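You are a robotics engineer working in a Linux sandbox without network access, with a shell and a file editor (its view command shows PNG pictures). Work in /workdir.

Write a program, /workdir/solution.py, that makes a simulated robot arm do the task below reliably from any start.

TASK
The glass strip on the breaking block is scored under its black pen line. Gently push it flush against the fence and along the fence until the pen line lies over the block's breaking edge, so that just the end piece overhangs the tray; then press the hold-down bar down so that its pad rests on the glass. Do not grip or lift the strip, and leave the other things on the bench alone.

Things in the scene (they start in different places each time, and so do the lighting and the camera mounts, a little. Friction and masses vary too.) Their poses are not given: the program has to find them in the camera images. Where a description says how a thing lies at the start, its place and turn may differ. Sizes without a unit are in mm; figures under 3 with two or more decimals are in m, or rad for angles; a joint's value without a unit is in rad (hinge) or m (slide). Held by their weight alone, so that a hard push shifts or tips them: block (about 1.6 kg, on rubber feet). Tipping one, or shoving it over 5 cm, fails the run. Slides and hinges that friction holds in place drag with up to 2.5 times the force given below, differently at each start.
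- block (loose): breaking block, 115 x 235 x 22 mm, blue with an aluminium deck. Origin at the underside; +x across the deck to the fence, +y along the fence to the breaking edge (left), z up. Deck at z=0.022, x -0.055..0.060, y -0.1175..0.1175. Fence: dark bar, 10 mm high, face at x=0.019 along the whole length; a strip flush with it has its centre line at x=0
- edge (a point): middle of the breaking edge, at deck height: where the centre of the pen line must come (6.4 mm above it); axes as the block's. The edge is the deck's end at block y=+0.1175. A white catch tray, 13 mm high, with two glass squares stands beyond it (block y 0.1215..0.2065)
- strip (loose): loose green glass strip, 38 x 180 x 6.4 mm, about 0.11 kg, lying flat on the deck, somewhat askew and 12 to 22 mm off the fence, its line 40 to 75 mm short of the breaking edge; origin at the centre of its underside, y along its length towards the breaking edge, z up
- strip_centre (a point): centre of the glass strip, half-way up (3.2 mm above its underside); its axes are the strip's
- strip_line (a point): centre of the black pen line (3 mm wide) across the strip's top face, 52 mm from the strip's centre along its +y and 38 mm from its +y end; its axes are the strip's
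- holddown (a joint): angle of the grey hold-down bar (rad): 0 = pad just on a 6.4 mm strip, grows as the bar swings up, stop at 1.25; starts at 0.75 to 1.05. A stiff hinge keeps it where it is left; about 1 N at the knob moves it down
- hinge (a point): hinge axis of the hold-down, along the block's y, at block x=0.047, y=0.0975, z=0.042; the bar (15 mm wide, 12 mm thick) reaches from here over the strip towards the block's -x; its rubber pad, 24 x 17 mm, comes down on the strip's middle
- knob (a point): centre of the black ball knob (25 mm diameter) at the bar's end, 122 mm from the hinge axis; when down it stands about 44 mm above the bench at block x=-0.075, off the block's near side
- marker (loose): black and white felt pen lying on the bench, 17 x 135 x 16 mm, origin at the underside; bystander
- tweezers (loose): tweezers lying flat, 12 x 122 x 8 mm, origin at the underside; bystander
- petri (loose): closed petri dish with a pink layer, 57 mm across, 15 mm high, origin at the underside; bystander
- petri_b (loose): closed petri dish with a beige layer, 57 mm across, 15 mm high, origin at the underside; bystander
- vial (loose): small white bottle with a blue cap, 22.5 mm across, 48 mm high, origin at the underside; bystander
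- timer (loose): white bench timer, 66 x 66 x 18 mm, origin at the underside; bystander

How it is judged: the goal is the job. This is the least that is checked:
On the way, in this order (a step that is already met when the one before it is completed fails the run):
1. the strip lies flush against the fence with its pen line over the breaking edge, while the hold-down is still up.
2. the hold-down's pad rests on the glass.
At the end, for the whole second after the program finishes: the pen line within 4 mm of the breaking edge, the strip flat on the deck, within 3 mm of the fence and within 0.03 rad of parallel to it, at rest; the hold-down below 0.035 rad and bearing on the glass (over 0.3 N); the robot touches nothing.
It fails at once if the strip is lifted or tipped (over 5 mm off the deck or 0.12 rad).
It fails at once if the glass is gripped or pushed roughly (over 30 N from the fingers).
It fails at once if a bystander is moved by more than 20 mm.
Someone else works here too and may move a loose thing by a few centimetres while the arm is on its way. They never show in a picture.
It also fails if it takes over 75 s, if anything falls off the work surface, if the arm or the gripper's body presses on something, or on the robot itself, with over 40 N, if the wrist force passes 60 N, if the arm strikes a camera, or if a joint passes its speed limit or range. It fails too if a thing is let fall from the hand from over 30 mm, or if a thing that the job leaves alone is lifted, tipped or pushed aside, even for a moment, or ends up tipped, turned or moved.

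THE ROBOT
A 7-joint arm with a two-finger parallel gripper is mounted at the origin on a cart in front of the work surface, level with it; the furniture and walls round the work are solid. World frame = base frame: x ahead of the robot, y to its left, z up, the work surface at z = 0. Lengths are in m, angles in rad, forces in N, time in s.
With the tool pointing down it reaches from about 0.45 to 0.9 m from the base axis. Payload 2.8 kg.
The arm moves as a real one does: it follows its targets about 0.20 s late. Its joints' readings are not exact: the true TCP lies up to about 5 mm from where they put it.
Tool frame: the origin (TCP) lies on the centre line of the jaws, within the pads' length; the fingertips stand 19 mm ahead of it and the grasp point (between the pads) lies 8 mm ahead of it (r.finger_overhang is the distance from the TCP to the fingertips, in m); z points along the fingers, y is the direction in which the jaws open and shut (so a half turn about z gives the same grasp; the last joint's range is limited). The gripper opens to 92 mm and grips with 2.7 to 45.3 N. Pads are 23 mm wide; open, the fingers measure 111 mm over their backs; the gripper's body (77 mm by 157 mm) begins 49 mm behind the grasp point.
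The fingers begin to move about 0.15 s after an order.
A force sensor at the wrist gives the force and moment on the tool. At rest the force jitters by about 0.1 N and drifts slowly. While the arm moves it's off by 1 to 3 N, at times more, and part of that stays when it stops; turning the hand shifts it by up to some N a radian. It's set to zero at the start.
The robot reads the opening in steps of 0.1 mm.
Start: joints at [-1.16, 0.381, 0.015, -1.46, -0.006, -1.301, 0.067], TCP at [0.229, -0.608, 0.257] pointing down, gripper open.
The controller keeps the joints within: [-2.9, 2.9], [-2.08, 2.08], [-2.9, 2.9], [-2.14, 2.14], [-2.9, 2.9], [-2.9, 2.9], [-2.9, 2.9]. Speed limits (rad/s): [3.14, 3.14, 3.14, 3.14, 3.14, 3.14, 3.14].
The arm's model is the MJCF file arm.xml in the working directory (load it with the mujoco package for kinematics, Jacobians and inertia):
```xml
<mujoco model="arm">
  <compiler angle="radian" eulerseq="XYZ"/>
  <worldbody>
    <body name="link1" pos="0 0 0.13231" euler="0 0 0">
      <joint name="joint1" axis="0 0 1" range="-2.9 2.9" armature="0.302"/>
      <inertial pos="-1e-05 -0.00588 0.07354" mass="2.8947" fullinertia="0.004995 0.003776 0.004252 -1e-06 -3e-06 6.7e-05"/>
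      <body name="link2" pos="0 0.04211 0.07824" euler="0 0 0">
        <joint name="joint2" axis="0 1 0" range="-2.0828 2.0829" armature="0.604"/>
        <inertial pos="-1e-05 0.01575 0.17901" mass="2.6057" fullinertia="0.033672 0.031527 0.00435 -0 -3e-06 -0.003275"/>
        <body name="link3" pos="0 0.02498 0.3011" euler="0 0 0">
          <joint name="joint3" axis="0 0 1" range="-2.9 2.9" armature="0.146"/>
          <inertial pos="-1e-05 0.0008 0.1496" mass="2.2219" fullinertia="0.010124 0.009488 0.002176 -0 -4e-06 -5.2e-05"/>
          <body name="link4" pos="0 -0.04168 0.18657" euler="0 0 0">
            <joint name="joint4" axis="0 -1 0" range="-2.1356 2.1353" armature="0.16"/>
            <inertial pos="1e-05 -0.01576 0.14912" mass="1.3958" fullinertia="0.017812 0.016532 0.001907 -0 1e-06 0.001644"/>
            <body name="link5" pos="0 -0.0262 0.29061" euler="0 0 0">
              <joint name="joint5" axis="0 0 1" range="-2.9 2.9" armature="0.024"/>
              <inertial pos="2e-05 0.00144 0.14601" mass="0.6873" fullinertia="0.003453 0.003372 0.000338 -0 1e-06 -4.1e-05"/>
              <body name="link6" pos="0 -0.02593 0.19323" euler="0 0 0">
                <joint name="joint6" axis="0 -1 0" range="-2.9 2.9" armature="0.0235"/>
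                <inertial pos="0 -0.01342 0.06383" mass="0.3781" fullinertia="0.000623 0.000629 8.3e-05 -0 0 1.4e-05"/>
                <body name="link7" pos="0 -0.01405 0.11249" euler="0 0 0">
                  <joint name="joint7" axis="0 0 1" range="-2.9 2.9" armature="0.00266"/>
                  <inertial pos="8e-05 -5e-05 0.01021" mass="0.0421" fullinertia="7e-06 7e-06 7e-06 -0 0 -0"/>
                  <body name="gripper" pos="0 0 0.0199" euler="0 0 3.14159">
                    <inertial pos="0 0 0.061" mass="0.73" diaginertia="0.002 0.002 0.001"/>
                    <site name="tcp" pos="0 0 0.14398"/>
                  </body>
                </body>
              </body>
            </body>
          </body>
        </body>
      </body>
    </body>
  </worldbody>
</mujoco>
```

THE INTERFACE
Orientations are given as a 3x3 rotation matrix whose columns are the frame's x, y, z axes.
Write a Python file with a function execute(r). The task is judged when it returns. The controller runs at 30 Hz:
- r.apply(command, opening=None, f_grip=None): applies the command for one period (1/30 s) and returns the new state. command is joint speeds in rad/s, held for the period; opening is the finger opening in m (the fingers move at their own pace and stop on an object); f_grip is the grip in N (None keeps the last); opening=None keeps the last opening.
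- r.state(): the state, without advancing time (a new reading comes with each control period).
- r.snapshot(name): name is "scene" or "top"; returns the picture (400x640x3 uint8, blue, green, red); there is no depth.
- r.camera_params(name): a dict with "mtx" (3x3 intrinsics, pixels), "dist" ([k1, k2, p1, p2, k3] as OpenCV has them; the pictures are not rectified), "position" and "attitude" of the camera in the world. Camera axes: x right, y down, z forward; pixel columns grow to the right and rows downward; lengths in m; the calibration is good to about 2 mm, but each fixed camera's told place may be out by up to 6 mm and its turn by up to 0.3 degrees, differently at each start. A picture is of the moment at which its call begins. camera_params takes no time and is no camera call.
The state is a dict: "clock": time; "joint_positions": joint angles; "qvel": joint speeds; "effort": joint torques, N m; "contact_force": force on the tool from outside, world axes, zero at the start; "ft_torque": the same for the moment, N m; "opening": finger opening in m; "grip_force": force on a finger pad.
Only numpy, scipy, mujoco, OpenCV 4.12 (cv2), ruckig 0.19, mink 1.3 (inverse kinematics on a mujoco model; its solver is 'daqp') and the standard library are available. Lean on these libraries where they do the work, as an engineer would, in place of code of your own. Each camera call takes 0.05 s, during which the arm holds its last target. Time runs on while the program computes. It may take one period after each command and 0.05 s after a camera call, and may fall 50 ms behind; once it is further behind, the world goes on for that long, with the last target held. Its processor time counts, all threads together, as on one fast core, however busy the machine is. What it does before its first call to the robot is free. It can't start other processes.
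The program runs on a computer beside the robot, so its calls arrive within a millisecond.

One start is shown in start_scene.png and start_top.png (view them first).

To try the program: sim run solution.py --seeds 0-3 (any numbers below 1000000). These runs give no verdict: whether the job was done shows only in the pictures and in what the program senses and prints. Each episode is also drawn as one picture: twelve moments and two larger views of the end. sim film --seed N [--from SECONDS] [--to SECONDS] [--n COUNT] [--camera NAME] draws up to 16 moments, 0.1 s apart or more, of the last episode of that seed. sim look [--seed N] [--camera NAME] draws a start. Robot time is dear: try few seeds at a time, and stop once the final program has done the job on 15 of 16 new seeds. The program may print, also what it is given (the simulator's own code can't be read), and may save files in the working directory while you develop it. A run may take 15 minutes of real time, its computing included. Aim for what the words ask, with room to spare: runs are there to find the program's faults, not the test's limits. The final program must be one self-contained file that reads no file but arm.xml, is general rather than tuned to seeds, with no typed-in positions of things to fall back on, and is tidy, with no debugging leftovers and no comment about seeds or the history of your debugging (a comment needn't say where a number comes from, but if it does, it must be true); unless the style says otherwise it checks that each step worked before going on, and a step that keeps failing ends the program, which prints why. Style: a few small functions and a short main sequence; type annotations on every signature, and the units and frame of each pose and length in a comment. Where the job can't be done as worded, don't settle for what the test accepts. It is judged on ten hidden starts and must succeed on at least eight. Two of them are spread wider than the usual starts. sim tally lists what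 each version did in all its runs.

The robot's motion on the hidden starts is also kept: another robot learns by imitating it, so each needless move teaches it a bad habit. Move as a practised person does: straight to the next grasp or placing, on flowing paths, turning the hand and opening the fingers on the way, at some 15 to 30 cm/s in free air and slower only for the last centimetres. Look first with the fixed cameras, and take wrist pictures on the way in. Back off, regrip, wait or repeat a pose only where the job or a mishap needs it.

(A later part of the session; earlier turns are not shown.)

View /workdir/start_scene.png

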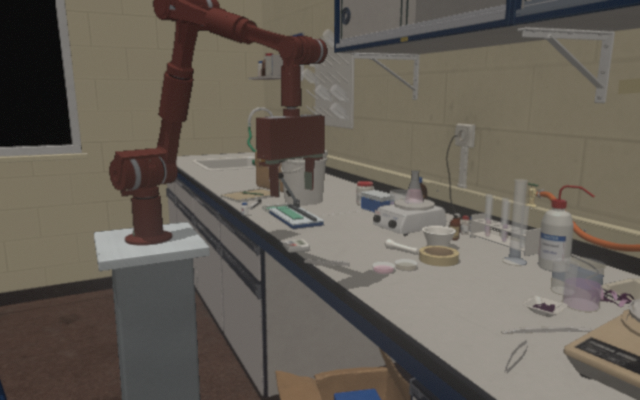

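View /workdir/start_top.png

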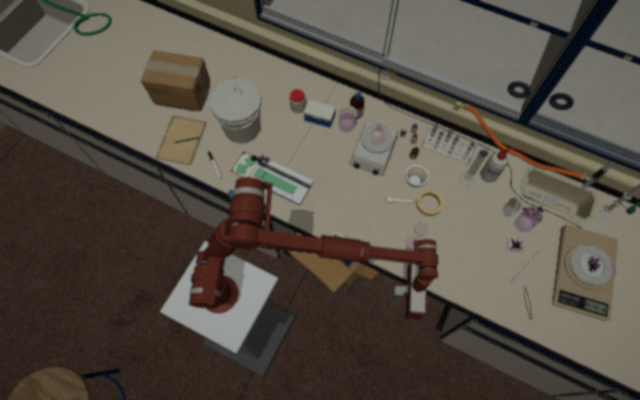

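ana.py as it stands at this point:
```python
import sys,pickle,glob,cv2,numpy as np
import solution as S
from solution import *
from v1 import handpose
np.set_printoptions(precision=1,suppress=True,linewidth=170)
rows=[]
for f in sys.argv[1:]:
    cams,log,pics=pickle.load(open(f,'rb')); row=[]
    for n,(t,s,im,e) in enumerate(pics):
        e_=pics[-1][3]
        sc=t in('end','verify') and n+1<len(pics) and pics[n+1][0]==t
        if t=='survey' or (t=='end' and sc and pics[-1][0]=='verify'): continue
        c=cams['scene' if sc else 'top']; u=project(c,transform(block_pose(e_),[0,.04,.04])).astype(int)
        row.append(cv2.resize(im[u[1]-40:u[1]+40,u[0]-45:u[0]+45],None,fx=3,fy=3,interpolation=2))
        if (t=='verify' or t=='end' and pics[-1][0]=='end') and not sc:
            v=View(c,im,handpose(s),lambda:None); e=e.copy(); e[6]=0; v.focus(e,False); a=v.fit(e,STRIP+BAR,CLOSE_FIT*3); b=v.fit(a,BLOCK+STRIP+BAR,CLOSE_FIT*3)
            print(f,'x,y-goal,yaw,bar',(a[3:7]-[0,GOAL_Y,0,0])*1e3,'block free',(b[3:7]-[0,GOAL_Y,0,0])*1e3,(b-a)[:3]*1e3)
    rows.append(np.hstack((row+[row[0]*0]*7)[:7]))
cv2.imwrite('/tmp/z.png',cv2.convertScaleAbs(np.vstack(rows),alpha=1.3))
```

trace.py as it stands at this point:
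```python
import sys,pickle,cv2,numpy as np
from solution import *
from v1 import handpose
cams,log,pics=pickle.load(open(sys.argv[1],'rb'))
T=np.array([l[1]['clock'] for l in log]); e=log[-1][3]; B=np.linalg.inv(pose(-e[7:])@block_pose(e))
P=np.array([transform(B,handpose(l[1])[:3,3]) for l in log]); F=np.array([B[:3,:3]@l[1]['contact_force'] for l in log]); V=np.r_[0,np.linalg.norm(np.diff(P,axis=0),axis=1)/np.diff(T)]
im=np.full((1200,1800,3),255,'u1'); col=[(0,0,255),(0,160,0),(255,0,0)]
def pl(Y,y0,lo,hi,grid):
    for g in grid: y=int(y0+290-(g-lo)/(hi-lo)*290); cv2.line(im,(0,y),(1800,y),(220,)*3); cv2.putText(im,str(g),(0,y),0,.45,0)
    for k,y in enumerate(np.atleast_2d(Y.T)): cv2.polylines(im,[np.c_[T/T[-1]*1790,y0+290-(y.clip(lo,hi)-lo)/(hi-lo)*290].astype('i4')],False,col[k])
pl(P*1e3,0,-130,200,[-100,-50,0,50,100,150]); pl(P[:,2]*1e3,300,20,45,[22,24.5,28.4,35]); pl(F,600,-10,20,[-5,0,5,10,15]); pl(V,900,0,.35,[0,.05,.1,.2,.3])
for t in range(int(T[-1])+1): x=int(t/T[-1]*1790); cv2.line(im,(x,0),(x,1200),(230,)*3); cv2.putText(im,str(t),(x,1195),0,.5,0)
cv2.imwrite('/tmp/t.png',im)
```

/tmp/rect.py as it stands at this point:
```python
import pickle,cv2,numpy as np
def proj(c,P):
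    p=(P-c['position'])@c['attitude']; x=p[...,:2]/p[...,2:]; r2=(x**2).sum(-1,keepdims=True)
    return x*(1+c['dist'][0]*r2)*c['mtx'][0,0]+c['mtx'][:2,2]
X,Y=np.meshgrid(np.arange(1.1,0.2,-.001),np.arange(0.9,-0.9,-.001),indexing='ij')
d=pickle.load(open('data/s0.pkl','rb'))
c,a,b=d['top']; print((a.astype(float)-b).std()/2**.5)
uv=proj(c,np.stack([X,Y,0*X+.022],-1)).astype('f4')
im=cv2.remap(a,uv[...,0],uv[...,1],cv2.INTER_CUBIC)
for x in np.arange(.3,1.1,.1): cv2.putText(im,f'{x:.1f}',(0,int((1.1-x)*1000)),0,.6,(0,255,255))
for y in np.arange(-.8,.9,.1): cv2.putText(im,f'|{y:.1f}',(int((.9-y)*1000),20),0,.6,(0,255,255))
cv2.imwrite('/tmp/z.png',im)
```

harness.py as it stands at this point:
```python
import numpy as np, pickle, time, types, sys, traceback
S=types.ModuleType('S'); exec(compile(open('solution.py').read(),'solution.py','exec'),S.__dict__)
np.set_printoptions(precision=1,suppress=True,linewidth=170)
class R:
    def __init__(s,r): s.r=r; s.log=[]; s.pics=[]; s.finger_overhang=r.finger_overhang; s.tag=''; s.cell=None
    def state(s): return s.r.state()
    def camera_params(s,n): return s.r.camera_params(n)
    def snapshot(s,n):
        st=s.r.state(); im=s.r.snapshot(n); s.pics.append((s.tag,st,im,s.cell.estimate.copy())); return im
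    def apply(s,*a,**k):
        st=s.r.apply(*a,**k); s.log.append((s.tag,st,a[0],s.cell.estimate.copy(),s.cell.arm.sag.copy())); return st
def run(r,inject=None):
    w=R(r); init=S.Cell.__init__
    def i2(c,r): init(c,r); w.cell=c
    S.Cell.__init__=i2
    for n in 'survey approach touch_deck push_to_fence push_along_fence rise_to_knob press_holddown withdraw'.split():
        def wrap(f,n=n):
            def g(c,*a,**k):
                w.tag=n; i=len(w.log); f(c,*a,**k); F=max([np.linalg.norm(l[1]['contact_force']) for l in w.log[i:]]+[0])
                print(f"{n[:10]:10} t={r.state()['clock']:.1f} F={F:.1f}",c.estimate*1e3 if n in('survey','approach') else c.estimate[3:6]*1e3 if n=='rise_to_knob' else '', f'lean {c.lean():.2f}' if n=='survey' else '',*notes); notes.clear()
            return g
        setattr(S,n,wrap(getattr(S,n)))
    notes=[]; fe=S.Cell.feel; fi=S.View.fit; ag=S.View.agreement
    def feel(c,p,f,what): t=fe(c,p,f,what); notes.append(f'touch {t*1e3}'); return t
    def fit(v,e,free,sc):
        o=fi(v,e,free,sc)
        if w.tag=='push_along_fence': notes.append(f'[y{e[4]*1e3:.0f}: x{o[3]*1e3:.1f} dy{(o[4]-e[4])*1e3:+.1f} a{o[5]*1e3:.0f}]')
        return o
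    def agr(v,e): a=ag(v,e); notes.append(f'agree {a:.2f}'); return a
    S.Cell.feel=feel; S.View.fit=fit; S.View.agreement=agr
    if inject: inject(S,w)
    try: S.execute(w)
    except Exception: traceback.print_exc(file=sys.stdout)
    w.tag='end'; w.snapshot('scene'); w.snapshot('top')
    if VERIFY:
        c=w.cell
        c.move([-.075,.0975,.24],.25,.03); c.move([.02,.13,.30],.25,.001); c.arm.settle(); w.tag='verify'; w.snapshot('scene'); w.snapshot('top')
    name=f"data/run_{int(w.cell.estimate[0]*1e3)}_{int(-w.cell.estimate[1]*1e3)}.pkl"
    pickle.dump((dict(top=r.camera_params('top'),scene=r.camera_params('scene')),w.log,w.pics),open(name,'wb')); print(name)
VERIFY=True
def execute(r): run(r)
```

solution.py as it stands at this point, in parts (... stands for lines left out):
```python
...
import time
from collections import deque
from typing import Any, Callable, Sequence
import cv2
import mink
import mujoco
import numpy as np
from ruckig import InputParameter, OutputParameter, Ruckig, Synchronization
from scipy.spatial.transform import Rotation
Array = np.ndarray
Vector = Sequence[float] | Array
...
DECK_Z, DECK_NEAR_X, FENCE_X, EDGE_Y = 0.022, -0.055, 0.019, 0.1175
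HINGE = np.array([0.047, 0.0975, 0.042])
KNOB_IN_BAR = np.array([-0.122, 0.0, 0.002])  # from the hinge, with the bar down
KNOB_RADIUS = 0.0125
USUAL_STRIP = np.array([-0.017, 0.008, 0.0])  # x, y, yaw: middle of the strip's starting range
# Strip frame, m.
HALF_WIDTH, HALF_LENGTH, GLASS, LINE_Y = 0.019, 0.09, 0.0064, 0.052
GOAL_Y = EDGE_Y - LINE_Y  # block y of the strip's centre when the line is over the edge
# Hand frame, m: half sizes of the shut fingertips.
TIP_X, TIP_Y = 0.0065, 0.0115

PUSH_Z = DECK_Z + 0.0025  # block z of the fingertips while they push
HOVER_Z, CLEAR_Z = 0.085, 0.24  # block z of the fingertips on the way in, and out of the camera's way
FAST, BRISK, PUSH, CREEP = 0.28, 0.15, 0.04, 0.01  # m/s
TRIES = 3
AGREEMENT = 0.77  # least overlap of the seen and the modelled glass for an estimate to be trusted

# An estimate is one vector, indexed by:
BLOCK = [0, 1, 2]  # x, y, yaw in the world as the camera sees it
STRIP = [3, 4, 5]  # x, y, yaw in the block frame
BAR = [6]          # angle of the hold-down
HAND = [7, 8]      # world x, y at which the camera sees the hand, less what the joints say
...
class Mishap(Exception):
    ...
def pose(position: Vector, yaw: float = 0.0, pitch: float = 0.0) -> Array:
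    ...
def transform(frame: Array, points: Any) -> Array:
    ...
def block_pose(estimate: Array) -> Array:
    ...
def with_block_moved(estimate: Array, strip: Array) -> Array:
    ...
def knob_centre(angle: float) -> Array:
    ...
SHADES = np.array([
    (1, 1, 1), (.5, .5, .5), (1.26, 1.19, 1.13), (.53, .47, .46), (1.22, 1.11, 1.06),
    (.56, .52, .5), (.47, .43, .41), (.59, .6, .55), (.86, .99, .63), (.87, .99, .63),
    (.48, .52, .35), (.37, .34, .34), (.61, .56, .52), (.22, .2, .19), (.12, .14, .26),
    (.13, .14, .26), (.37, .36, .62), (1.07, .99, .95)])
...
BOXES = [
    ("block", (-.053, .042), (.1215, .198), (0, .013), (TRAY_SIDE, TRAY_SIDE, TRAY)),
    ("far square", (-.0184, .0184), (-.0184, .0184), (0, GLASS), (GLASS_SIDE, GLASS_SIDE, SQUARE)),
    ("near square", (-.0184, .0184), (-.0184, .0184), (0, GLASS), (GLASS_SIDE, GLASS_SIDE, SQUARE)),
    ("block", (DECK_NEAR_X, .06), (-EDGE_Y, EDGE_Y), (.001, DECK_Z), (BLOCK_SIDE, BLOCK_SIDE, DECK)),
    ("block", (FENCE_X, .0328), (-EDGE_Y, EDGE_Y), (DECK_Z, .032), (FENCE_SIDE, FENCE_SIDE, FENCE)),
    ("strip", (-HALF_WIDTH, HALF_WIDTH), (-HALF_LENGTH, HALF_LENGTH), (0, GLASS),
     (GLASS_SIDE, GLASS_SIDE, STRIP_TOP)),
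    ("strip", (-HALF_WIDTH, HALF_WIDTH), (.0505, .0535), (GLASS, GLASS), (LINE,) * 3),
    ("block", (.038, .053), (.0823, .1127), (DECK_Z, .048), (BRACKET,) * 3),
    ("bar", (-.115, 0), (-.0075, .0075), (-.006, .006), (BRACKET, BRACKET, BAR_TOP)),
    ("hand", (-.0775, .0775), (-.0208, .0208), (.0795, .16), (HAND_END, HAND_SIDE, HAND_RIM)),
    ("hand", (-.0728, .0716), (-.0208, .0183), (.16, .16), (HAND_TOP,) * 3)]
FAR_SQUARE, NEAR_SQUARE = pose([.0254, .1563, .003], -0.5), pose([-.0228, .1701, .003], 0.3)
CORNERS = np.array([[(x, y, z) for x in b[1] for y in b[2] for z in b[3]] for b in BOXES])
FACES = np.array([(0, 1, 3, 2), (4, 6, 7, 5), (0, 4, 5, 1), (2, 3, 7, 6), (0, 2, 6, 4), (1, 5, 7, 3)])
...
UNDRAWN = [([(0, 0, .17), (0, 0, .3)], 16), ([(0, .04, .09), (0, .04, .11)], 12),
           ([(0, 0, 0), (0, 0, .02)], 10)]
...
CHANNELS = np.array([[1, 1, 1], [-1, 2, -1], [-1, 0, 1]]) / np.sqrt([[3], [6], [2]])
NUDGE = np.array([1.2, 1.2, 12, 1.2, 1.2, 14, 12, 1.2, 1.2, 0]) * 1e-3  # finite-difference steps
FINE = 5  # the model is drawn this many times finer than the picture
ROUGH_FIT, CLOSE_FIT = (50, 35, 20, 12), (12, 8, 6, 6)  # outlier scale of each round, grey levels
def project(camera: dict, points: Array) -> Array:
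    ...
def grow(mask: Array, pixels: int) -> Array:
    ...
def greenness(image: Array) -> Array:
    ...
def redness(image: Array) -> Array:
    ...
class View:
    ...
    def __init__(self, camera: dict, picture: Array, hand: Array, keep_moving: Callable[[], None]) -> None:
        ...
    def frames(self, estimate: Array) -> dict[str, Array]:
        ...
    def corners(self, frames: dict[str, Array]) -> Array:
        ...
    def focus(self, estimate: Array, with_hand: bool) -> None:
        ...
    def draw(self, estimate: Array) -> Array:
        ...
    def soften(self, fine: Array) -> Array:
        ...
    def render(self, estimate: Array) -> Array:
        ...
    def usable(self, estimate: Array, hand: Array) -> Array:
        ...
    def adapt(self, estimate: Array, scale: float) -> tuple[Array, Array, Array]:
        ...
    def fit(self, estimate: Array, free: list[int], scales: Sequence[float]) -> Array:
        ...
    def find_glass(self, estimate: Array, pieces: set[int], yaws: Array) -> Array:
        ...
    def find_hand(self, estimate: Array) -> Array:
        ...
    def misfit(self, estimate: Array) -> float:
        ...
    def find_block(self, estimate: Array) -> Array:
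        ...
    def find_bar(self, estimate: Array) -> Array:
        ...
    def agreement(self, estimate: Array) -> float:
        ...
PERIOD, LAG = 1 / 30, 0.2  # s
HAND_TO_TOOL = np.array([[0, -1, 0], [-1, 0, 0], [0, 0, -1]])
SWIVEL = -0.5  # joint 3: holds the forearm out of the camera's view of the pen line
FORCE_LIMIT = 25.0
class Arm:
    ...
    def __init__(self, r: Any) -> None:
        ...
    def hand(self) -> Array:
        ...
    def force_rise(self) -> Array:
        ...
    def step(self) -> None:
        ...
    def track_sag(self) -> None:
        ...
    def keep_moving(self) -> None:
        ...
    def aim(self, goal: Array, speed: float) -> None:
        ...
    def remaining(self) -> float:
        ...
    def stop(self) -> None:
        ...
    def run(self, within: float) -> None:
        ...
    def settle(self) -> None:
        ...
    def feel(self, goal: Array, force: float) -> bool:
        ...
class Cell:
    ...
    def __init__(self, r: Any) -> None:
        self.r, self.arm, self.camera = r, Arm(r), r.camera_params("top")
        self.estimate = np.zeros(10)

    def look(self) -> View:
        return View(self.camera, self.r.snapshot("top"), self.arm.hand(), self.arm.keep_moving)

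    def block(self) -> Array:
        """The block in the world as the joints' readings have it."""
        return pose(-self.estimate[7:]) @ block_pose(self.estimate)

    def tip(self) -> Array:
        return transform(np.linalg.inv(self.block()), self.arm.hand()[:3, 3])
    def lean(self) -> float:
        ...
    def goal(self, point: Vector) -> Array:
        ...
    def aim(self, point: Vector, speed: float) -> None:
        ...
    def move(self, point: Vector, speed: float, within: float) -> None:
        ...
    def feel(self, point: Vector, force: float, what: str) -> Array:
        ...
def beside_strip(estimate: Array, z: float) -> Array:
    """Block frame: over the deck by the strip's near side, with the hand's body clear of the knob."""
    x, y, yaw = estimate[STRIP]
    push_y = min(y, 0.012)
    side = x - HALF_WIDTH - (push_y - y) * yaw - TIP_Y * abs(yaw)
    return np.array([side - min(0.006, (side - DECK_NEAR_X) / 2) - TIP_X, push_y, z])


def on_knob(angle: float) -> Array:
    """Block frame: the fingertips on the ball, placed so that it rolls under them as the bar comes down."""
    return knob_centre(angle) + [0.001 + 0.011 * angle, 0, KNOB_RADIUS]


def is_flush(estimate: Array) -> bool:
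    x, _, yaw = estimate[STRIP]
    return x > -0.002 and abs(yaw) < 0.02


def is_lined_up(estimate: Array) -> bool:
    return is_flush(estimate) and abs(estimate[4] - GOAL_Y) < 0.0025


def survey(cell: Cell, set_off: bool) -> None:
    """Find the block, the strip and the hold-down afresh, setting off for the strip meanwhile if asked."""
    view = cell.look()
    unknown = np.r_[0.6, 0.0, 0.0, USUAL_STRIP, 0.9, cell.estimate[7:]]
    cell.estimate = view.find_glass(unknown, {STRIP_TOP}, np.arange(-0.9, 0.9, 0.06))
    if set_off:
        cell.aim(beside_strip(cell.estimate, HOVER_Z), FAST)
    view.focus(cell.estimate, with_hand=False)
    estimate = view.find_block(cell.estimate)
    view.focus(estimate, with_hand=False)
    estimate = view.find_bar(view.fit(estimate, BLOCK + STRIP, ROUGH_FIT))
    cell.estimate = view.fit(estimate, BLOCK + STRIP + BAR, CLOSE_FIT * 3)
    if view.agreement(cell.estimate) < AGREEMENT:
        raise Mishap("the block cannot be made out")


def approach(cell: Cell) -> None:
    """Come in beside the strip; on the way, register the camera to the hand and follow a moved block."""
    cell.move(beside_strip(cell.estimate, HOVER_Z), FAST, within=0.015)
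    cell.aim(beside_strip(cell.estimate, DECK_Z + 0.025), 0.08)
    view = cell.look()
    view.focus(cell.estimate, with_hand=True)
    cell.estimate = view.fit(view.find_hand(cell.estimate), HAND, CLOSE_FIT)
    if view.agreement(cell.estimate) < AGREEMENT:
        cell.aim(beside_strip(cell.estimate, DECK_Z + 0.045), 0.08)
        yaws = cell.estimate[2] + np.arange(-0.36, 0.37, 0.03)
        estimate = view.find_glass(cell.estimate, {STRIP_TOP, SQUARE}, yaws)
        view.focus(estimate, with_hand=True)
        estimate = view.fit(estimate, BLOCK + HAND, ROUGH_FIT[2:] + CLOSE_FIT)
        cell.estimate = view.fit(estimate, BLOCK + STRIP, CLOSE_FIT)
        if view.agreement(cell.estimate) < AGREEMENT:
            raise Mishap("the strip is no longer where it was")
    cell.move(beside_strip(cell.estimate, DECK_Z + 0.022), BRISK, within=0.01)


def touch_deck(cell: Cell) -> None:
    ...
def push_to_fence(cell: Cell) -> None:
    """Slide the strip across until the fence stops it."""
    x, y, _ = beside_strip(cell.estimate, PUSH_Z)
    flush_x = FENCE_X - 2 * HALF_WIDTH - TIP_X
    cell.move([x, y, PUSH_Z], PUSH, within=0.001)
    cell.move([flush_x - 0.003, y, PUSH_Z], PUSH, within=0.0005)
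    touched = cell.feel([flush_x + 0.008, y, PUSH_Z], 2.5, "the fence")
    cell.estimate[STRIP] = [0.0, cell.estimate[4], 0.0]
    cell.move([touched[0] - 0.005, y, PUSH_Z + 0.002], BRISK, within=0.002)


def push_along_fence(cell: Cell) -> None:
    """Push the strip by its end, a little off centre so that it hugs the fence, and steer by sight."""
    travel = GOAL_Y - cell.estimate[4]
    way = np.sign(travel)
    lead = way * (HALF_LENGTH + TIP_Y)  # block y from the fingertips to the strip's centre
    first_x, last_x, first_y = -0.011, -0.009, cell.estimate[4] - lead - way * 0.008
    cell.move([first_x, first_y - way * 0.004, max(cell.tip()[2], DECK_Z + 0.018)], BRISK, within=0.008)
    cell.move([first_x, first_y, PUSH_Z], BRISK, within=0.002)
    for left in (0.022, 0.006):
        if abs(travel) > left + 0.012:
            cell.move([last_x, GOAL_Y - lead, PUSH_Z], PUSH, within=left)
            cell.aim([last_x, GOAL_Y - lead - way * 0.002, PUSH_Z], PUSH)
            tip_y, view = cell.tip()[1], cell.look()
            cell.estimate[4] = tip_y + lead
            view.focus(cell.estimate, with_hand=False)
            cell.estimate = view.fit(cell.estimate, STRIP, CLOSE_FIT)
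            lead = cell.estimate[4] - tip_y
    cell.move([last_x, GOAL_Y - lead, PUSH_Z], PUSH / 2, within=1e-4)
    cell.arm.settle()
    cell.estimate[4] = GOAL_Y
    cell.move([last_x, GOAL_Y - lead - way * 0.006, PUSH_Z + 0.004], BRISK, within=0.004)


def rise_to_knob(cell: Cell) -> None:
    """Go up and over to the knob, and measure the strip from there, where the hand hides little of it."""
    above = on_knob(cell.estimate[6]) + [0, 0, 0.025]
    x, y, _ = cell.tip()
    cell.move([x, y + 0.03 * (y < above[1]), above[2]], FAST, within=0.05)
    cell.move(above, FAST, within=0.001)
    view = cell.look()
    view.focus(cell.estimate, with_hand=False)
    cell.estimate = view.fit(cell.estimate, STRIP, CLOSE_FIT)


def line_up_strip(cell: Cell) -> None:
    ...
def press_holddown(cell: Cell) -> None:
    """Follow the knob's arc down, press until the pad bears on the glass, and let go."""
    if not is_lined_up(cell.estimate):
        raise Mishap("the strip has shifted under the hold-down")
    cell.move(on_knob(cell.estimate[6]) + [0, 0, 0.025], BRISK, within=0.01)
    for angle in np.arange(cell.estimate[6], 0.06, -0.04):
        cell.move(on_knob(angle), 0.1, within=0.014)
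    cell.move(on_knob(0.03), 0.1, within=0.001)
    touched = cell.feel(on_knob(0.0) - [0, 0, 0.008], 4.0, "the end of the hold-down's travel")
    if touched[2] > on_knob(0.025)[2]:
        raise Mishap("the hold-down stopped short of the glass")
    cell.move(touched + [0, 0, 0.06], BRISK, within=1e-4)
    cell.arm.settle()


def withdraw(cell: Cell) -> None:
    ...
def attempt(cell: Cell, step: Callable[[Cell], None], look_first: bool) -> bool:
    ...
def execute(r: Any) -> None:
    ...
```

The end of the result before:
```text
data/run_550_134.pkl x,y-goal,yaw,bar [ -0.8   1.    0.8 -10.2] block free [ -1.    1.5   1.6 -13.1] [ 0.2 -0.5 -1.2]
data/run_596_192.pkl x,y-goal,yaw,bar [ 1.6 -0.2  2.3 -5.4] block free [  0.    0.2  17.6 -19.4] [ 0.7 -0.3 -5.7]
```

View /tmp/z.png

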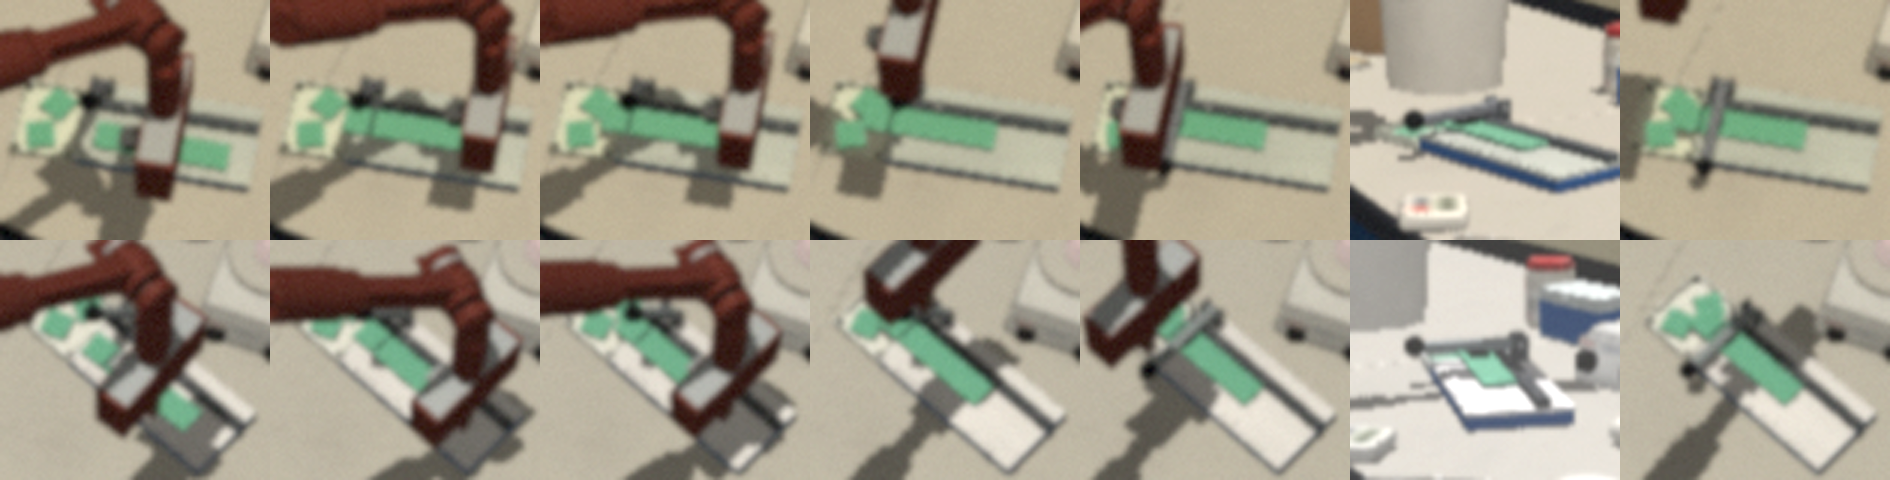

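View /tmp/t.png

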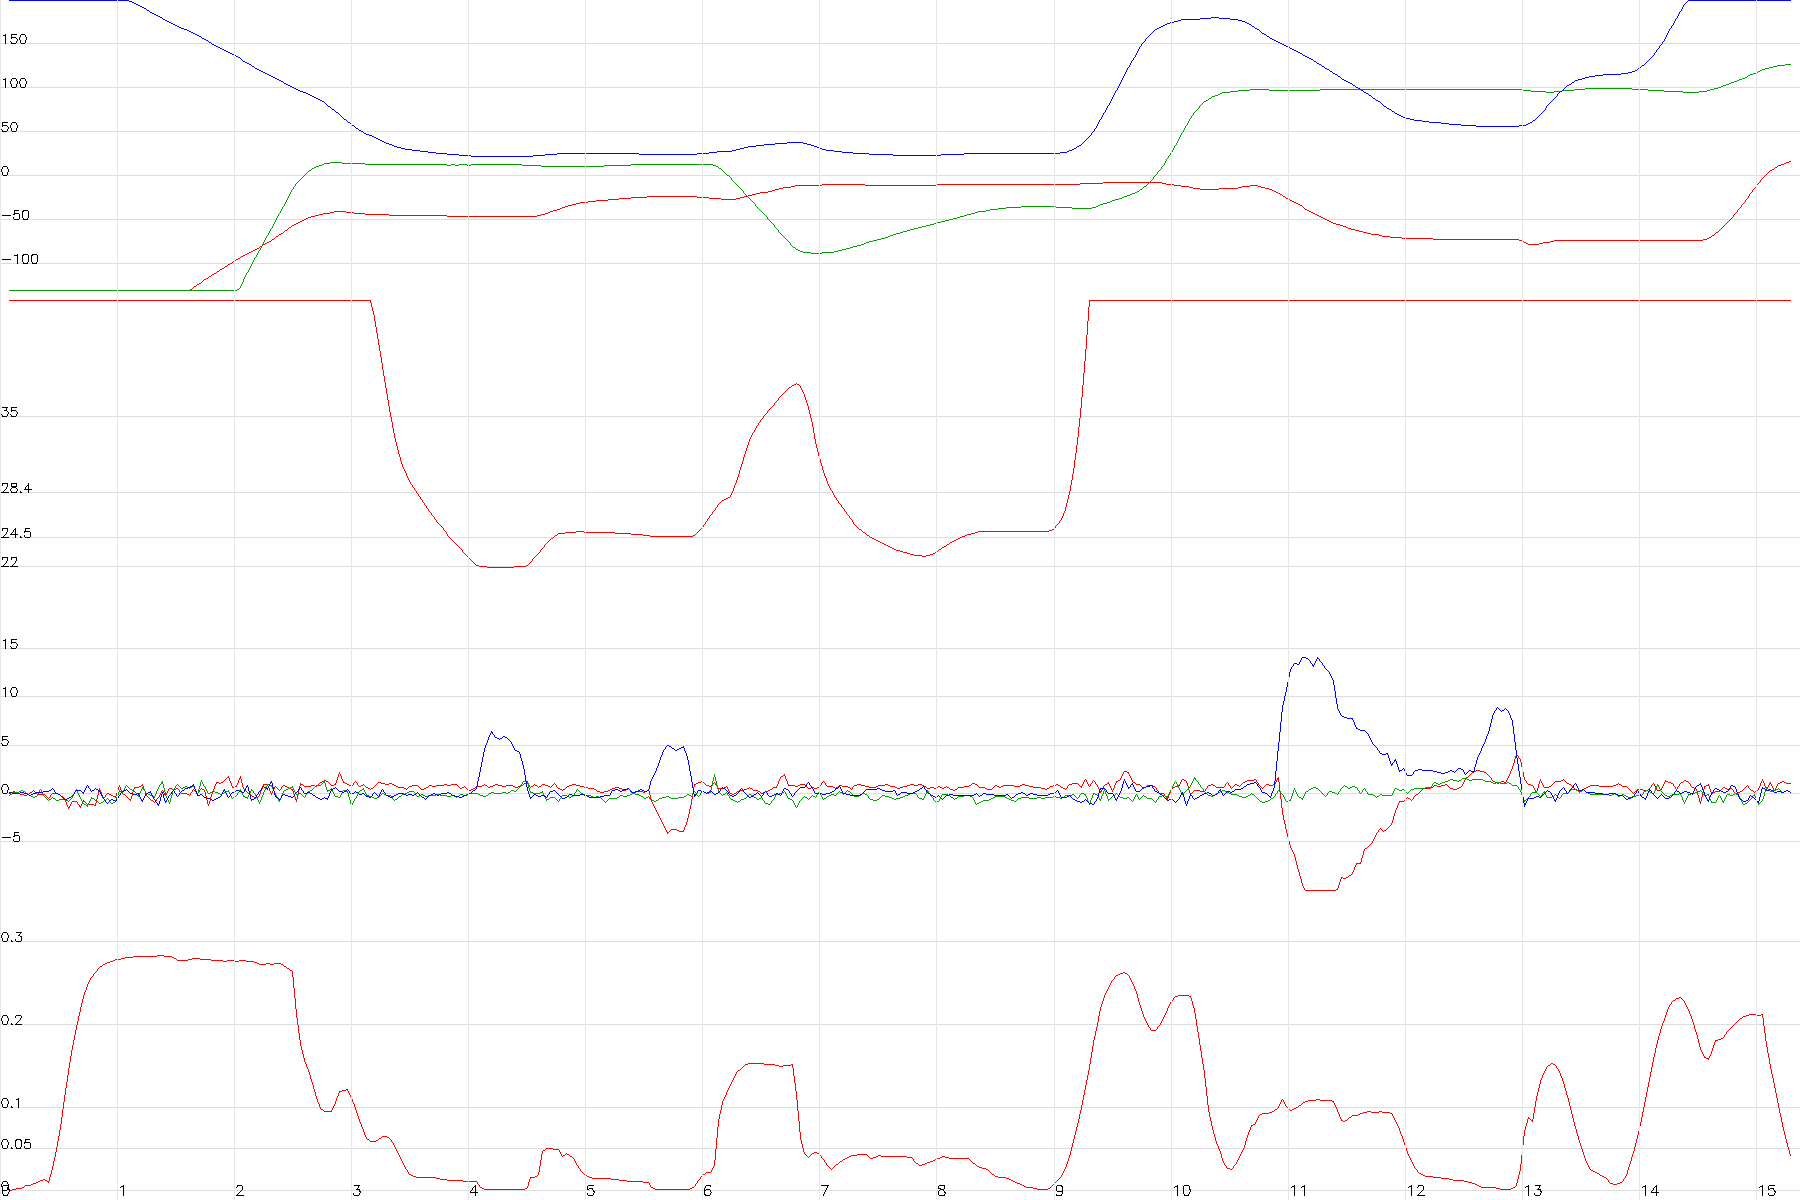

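```bash
cd /workdir; python - <<'E'
s=open('solution.py').read()
a=s.index("def on_knob");b=s.index("def is_flush")
s=s[:a]+'''def on_knob(angle: float) -> Array:
    """Block frame: the fingertips at the knob when the bar has this angle.

    Their near edge meets the raised ball head-on and drifts outwards over it as it comes down,
    so friction helps instead of jamming the hinge. They end centred on the ball.
    """
    edge = KNOB_IN_BAR + [-TIP_X * (1 - angle), 0, KNOB_RADIUS]
    return transform(pose(HINGE, pitch=angle), edge) + [TIP_X, 0, 0]


'''+s[b:]
s=s.replace("above = on_knob(cell.estimate[6]) + [0, 0, 0.025]","above = on_knob(cell.estimate[6] + RUN_UP)")
s=s.replace("    x, y, _ = cell.tip()\n    cell.move([x, y + 0.03","    y = cell.tip()[1]\n    cell.move([above[0], y + 0.03")
s=s.replace("""    cell.move(on_knob(cell.estimate[6]) + [0, 0, 0.025], BRISK, within=0.01)
    for angle in np.arange(cell.estimate[6], 0.06, -0.04):""","""    for angle in np.arange(cell.estimate[6] + RUN_UP, 0.06, -0.04):""")
s=s.replace("TRIES = 3\n","RUN_UP = 0.2  # rad above the raised bar at which the fingertips join the knob's arc\nTRIES = 3\n")
s=s.replace("TIP_X, TIP_Y = 0.0065","TIP_X, TIP_Y = 0.0055").replace("DECK_Z + 0.0025  #","DECK_Z + 0.0028  #")
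s=s.replace("    cell.move(touched + [0, 0, 0.06], BRISK","    cell.move(touched + [0, 0, 0.006], PUSH, within=0.002)\n    cell.move(touched + [0, 0, 0.06], BRISK")
open('solution.py','w').write(s)
import pickle,numpy as np
d=pickle.load(open('data/s0.pkl','rb'))
A=0;b=0
for n,u in(('scene',(336,50)),('top',(259,20))):
    c=d[n][0]; r=c['attitude']@np.linalg.inv(c['mtx'])@[*u,1]; r/=np.linalg.norm(r); M=np.eye(3)-np.outer(r,r); A=A+M;b=b+M@c['position']
print('cabinet corner',np.linalg.solve(A,b))
E
sed -i 's/c.move(\[-.075,.0975,.24\],.25,.03); c.move(\[.02,.13,.30\],.25,.001)/c.move([-.06,.14,.22],.25,.001)/' harness.py
mkdir -p old; mv data/run_* old; sim run harness.py --seeds 2-5; python ana.py data/run_*
```

View /tmp/z.png

```text
cabinet corner [0.7542327  0.16632654 0.59833372]
seed 2: ran (16.22 s)
  peaks (forces smoothed over 0.04 s; joint_speed as a share of its limit): {'wrist_N': 7.67, 'joint_speed': 0.23}
  printed:
    survey     t=0.9 F=1.5 [ 583.4  -62.3 -250.7  -17.1   16.3  -90.4  837.4    0.     0.     0. ] lean 0.00 agree 0.91
    approach   t=3.2 F=2.5 [ 583.4  -62.3 -250.7  -17.1   16.3  -90.4  837.4    8.     5.1    0. ]  agree 0.88
    touch_deck t=4.5 F=4.1   touch [-49.   13.1  23. ]
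    push_to_fe t=6.0 F=8.4   touch [-25.   10.8  24.9]
    push_along t=9.1 F=6.9   [y37: x-0.9 dy-0.5 a8] [y53: x-0.4 dy+2.2 a5]
    rise_to_kn t=10.5 F=2.2 [-0.7 65.1  0.7] 
    press_hold t=13.8 F=7.2   touch [-74.3  98.3  56.3]
    data/run_583_62.pkl
seed 3: ran (16.58 s)
  peaks (forces smoothed over 0.04 s; joint_speed as a share of its limit): {'wrist_N': 8.07, 'joint_speed': 0.22}
  printed:
    survey     t=0.8 F=1.9 [ 588.3 -225.9   50.   -22.5    6.4  -73.9  967.6    0.     0.     0. ] lean 0.00 agree 0.91
    approach   t=2.6 F=2.1 [ 588.3 -225.9   50.   -22.5    6.4  -73.9  967.6    0.9   -1.6    0. ]  agree 0.89
    touch_deck t=3.9 F=3.5   touch [-53.8   6.5  23.1]
    push_to_fe t=5.8 F=6.9   touch [-23.7   6.7  24.9]
    push_along t=9.3 F=6.7   [y36: x-0.7 dy-0.7 a-2] [y52: x-0.6 dy+0.2 a8]
    rise_to_kn t=10.7 F=1.9 [ 0.1 66.2 -6.6] 
    press_hold t=14.2 F=8.1   touch [-74.2  97.3  56.4]
    data/run_588_225.pkl
seed 4: ran (16.68 s)
  peaks (forces smoothed over 0.04 s; joint_speed as a share of its limit): {'wrist_N': 7.26, 'joint_speed': 0.24}
  printed:
    survey     t=0.9 F=1.4 [ 582.5 -179.3 -259.5  -16.6    4.3  -64.6 1004.4    0.     0.     0. ] lean 0.00 agree 0.89
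    approach   t=2.8 F=2.5 [ 582.5 -179.3 -259.5  -16.6    4.3  -64.6 1004.4   -6.     0.9    0. ]  agree 0.84
    touch_deck t=4.1 F=3.2   touch [-48.    4.5  23.1]
    push_to_fe t=5.7 F=7.8   touch [-24.    3.5  24.9]
    push_along t=9.3 F=7.0   [y37: x-0.3 dy-1.2 a6] [y53: x-0.0 dy+0.4 a19]
    rise_to_kn t=10.7 F=1.9 [-0.6 65.9  3.5] 
    press_hold t=14.2 F=7.2   touch [-74.1  97.9  56.4]
    data/run_582_179.pkl
seed 5: ran (16.82 s)
  peaks (forces smoothed over 0.04 s; joint_speed as a share of its limit): {'wrist_N': 7.42, 'joint_speed': 0.26}
  printed:
    survey     t=0.9 F=1.3 [ 501.1  -16.7 -135.3  -22.4    3.5  -97.1  768.6    0.     0.     0. ] lean 0.13 agree 0.89
    approach   t=3.1 F=2.0 [ 501.1  -16.7 -135.3  -22.4    3.5  -97.1  768.6   -0.4   -0.6    0. ]  agree 0.84
    touch_deck t=4.5 F=5.1   touch [-54.    3.3  22.6]
    push_to_fe t=6.3 F=8.1   touch [-24.5   3.5  24.9]
    push_along t=9.9 F=5.7   [y36: x-0.3 dy-0.2 a13] [y52: x-0.4 dy+1.1 a19]
    rise_to_kn t=11.2 F=2.4 [-0.9 65.   1.9] 
    press_hold t=14.4 F=7.3   touch [-74.4  98.3  56.4]
    data/run_501_16.pkl
seed 2 drawn, picture: /workdir/pics/film_22_2.png
seed 3 drawn, picture: /workdir/pics/film_22_3.png
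seed 4 drawn, picture: /workdir/pics/film_22_4.png
seed 5 drawn, picture: /workdir/pics/film_22_5.png
4 run
data/run_501_16.pkl x,y-goal,yaw,bar [ -1.3  -0.3  10.3 -44.7] block free [ -1.3  -0.3   5.1 -42. ] [ 0.2 -0.1  1.5]
data/run_582_179.pkl x,y-goal,yaw,bar [ -0.8   0.    1.5 -44.9] block free [ -0.9   0.4   0.1 -39.2] [ 0.  -0.2  1. ]
data/run_583_62.pkl x,y-goal,yaw,bar [-0.8 -0.9  4.6 33.2] block free [-1.1 -2.3 -0.1 17. ] [0.8 0.9 4.3]
data/run_588_225.pkl x,y-goal,yaw,bar [ -0.4  -0.1  -1.6 -65.8] block free [ -0.7  -0.1   1.  -65. ] [ 0.1  0.1 -1.6]
```

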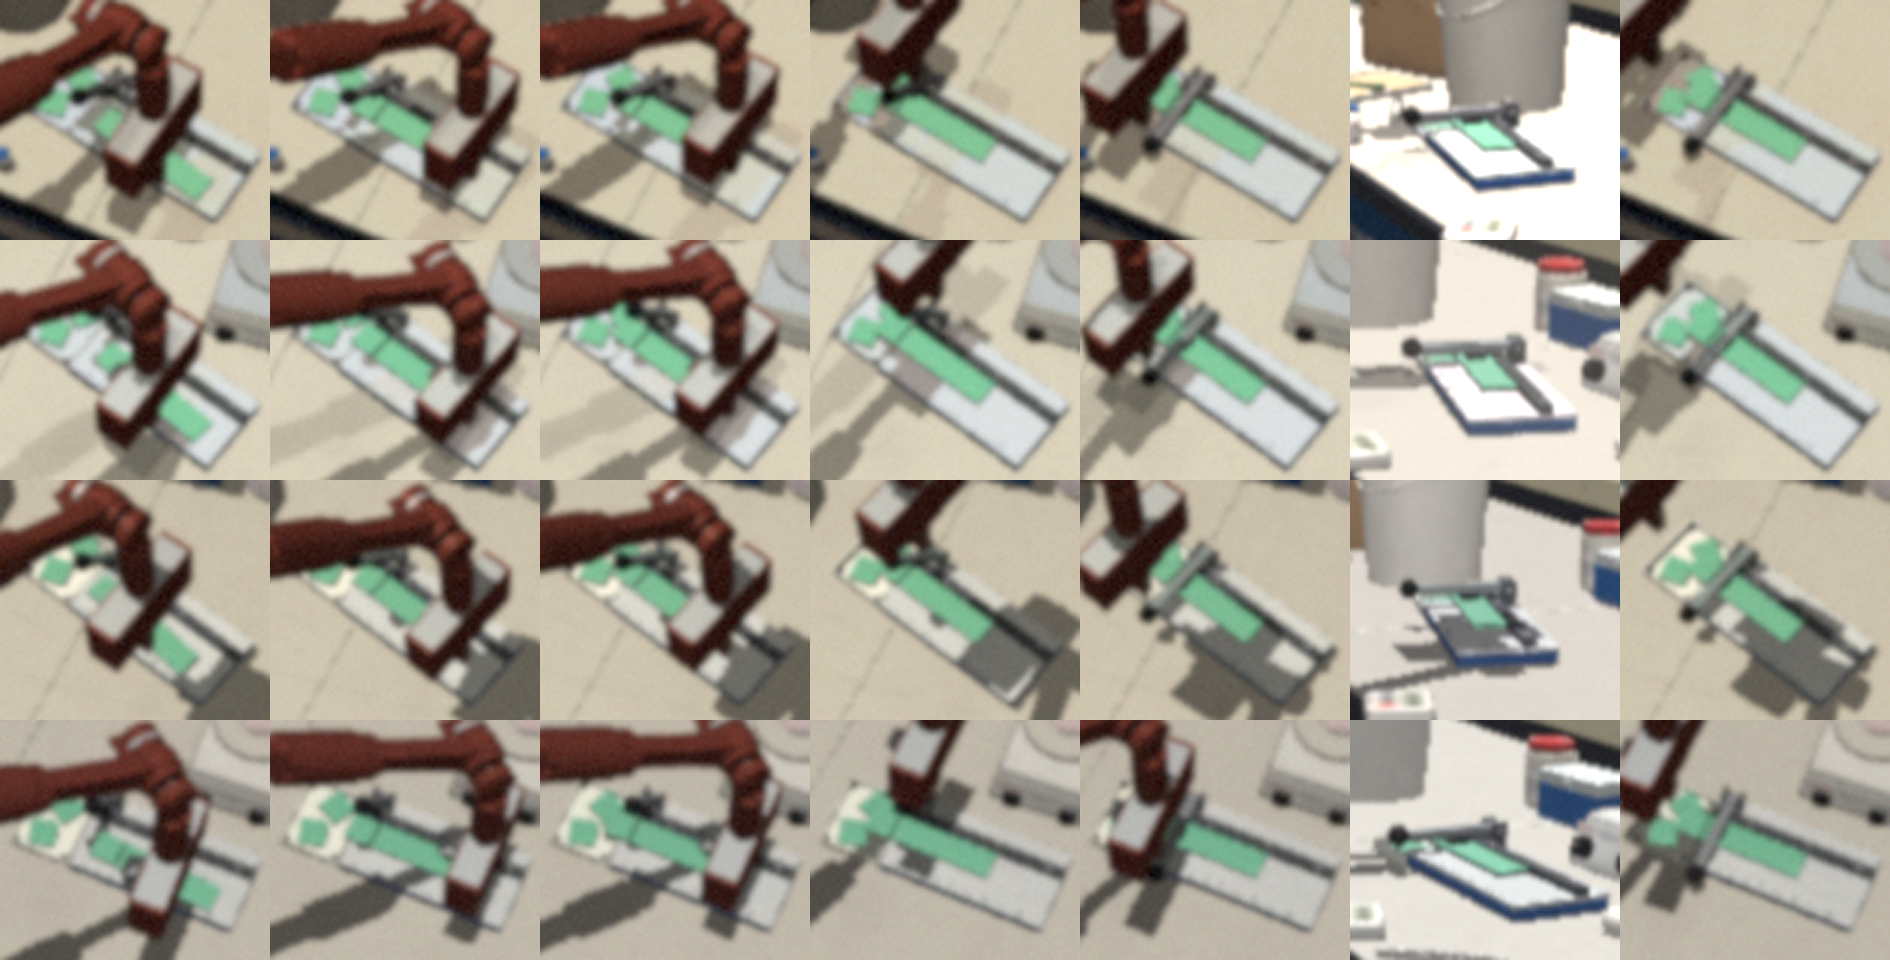

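```bash
cd /workdir; export OPENBLAS_NUM_THREADS=1; python - <<'E'
s=open('solution.py').read()
def rep(a,b):
    global s
    assert a in s,a
    s=s.replace(a,b)
rep("0.085, 0.24  #","0.085, 0.2  #")
rep("            lead = cell.estimate[4] - tip_y\n","            lead += 0.6 * (cell.estimate[4] - tip_y - lead)  # averages out the pictures' noise\n")
rep("""    cell.estimate = view.fit(estimate, BLOCK + STRIP + BAR, CLOSE_FIT * 3)
    if view.agreement(cell.estimate) < AGREEMENT:
        raise Mishap("the block cannot be made out")
""","""    cell.accept(view, view.fit(estimate, BLOCK + STRIP + BAR, CLOSE_FIT * 3))
""")
rep("""        cell.estimate = view.fit(estimate, BLOCK + STRIP, CLOSE_FIT)
        if view.agreement(cell.estimate) < AGREEMENT:
            raise Mishap("the strip is no longer where it was")
""","""        cell.accept(view, view.fit(estimate, BLOCK + STRIP, CLOSE_FIT))
        cell.move(beside_strip(cell.estimate, HOVER_Z - 0.02), BRISK, within=0.015)
""")
rep("cell.aim(beside_strip(cell.estimate, DECK_Z + 0.045), 0.08)","cell.aim(beside_strip(cell.estimate, HOVER_Z - 0.015), 0.08)")
rep('''    def block(self)''','''    def accept(self, view: View, estimate: Array) -> None:
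        if view.agreement(estimate) < AGREEMENT:
            raise Mishap("the block and the strip cannot be made out")
        self.estimate = estimate

    def block(self)''')
rep("flush_x = FENCE_X - 2 * HALF_WIDTH - TIP_X\n","flush_x = FENCE_X - 2 * HALF_WIDTH - TIP_X - (DECK_Z + GLASS - PUSH_Z) * np.tan(cell.lean())\n")
rep("on_knob(0.025)[2]","on_knob(0.018)[2]")
rep("cell.move(touched + [0, 0, 0.006], PUSH, within=0.002)","cell.move(touched + [0, 0, 0.004], PUSH / 2, within=0.001)")
open('solution.py','w').write(s)
E
cat > /tmp/ik.py <<'E'
import sys; sys.path.insert(0,'.')
from solution import *
class Fake:
    finger_overhang=.019
    def __init__(s): s.q=np.array([-1.16,0.381,0.015,-1.46,-0.006,-1.301,0.067]); s.t=0; s.Q=[]; s.h=[s.q]*6;s.V=[]
    def state(s): return dict(joint_positions=s.h[-6],clock=s.t,contact_force=np.zeros(3))
    def camera_params(s,n): return {}
    def apply(s,v,**k): s.q=s.q+v/30; s.h.append(s.q); s.t+=1/30; s.V.append(v); return s.state()
for x in(.45,.5,.7):
  for y in(-.3,0.06):
    for a in(-.5,0,.5):
        r=Fake(); c=Cell(r); c.estimate=np.r_[x,y,a,-.022,0,0,1.05,0,0,0]; err=0
        for p in[beside_strip(c.estimate,.085),beside_strip(c.estimate,.022),[-.01,-.12,.025],on_knob(1.25),on_knob(.6),on_knob(0),[0,.1175,.2]]:
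            c.move(p,.28,1e-4); c.arm.settle(); err=max(err,np.linalg.norm(c.arm.hand()[:3,3]-c.goal(p)[:3]))
        print(x,y,a,round(c.lean(),2),np.abs(r.h).max(0).round(2),np.abs(r.V).max().round(2),round(err*1e3,1))
E
python /tmp/ik.py
cat > bar.py <<'E'
import sys,pickle,numpy as np,v0
v0.G.update(fw=.0325,fy=.1185,z1=.0192,hx0=.038,hx1=.053,hz=.054)
for f in sys.argv[1:]:
    cams,log,pics=pickle.load(open(f,'rb')); t,s,im,e=pics[-2]
    p=np.r_[e[:2],0,e[2],0,.0655,0,0]; v=v0.View(cams['scene'],im,p); p,_=v0.fit([v],p,[0,2],20); p,r=v0.fit([v],p,[0,2,3,4,7],10); print(f,'scene: strip x %.1f mm, bar %.3f rad, rms %.1f'%(p[4]*1e3,p[7],r))
E
python bar.py data/run_* old/run_*; python trace.py data/run_501_16.pkl
```

View /tmp/t.png

```text
0.45 -0.3 -0.5 0.06 [1.16 0.6  0.5  1.97 0.32 1.3  1.63] 0.94 0.1
0.45 -0.3 0 0.23 [1.16 0.75 0.5  1.98 0.21 1.36 1.2 ] 0.82 0.1
0.45 -0.3 0.5 0.4 [1.16 0.83 0.5  2.03 0.15 1.38 0.85] 0.91 0.1
0.45 0.06 -0.5 0.33 [1.16 0.5  0.5  2.05 0.5  1.48 2.12] 0.89 0.1
0.45 0.06 0 0.29 [1.16 0.54 0.5  2.08 0.33 1.45 1.8 ] 0.86 0.1
0.45 0.06 0.5 0.4 [1.16 0.68 0.5  2.06 0.16 1.52 1.44] 0.9 0.1
0.5 -0.3 -0.5 0.0 [1.16 0.63 0.5  1.9  0.37 1.3  1.64] 0.91 0.1
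0.5 -0.3 0 0.05 [1.16 0.74 0.5  1.97 0.35 1.3  1.18] 0.77 0.1
0.5 -0.3 0.5 0.17 [1.16 0.82 0.5  1.98 0.24 1.3  0.75] 0.8 0.1
0.5 0.06 -0.5 0.11 [1.16 0.49 0.5  2.07 0.37 1.3  2.2 ] 0.92 0.1
0.5 0.06 0 0.12 [1.16 0.53 0.5  2.07 0.3  1.3  1.81] 0.84 0.1
0.5 0.06 0.5 0.29 [1.16 0.7  0.5  2.02 0.19 1.43 1.39] 0.85 0.1
0.7 -0.3 -0.5 0.0 [1.16 0.89 0.5  1.58 0.43 1.41 1.69] 0.86 0.1
0.7 -0.3 0 0.0 [1.16 1.   0.5  1.57 0.45 1.33 1.18] 0.73 0.1
0.7 -0.3 0.5 0.0 [1.16 1.09 0.5  1.58 0.46 1.3  0.65] 1.02 0.1
0.7 0.06 -0.5 0.0 [1.16 0.83 0.5  1.86 0.4  1.4  2.15] 0.79 0.1
0.7 0.06 0 0.0 [1.16 0.79 0.5  1.85 0.41 1.33 1.69] 0.72 0.1
0.7 0.06 0.5 0.0 [1.16 0.89 0.5  1.83 0.43 1.3  1.2 ] 0.7 0.1
data/run_501_16.pkl scene: strip x -1.0 mm, bar -0.016 rad, rms 4.7
data/run_582_179.pkl scene: strip x -0.7 mm, bar 0.002 rad, rms 3.9
data/run_583_62.pkl scene: strip x 3.3 mm, bar 0.044 rad, rms 5.0
data/run_588_225.pkl scene: strip x -1.6 mm, bar -0.015 rad, rms 3.9
old/run_550_134.pkl scene: strip x -0.6 mm, bar -0.003 rad, rms 3.8
old/run_596_192.pkl scene: strip x -0.8 mm, bar 0.019 rad, rms 4.2
```

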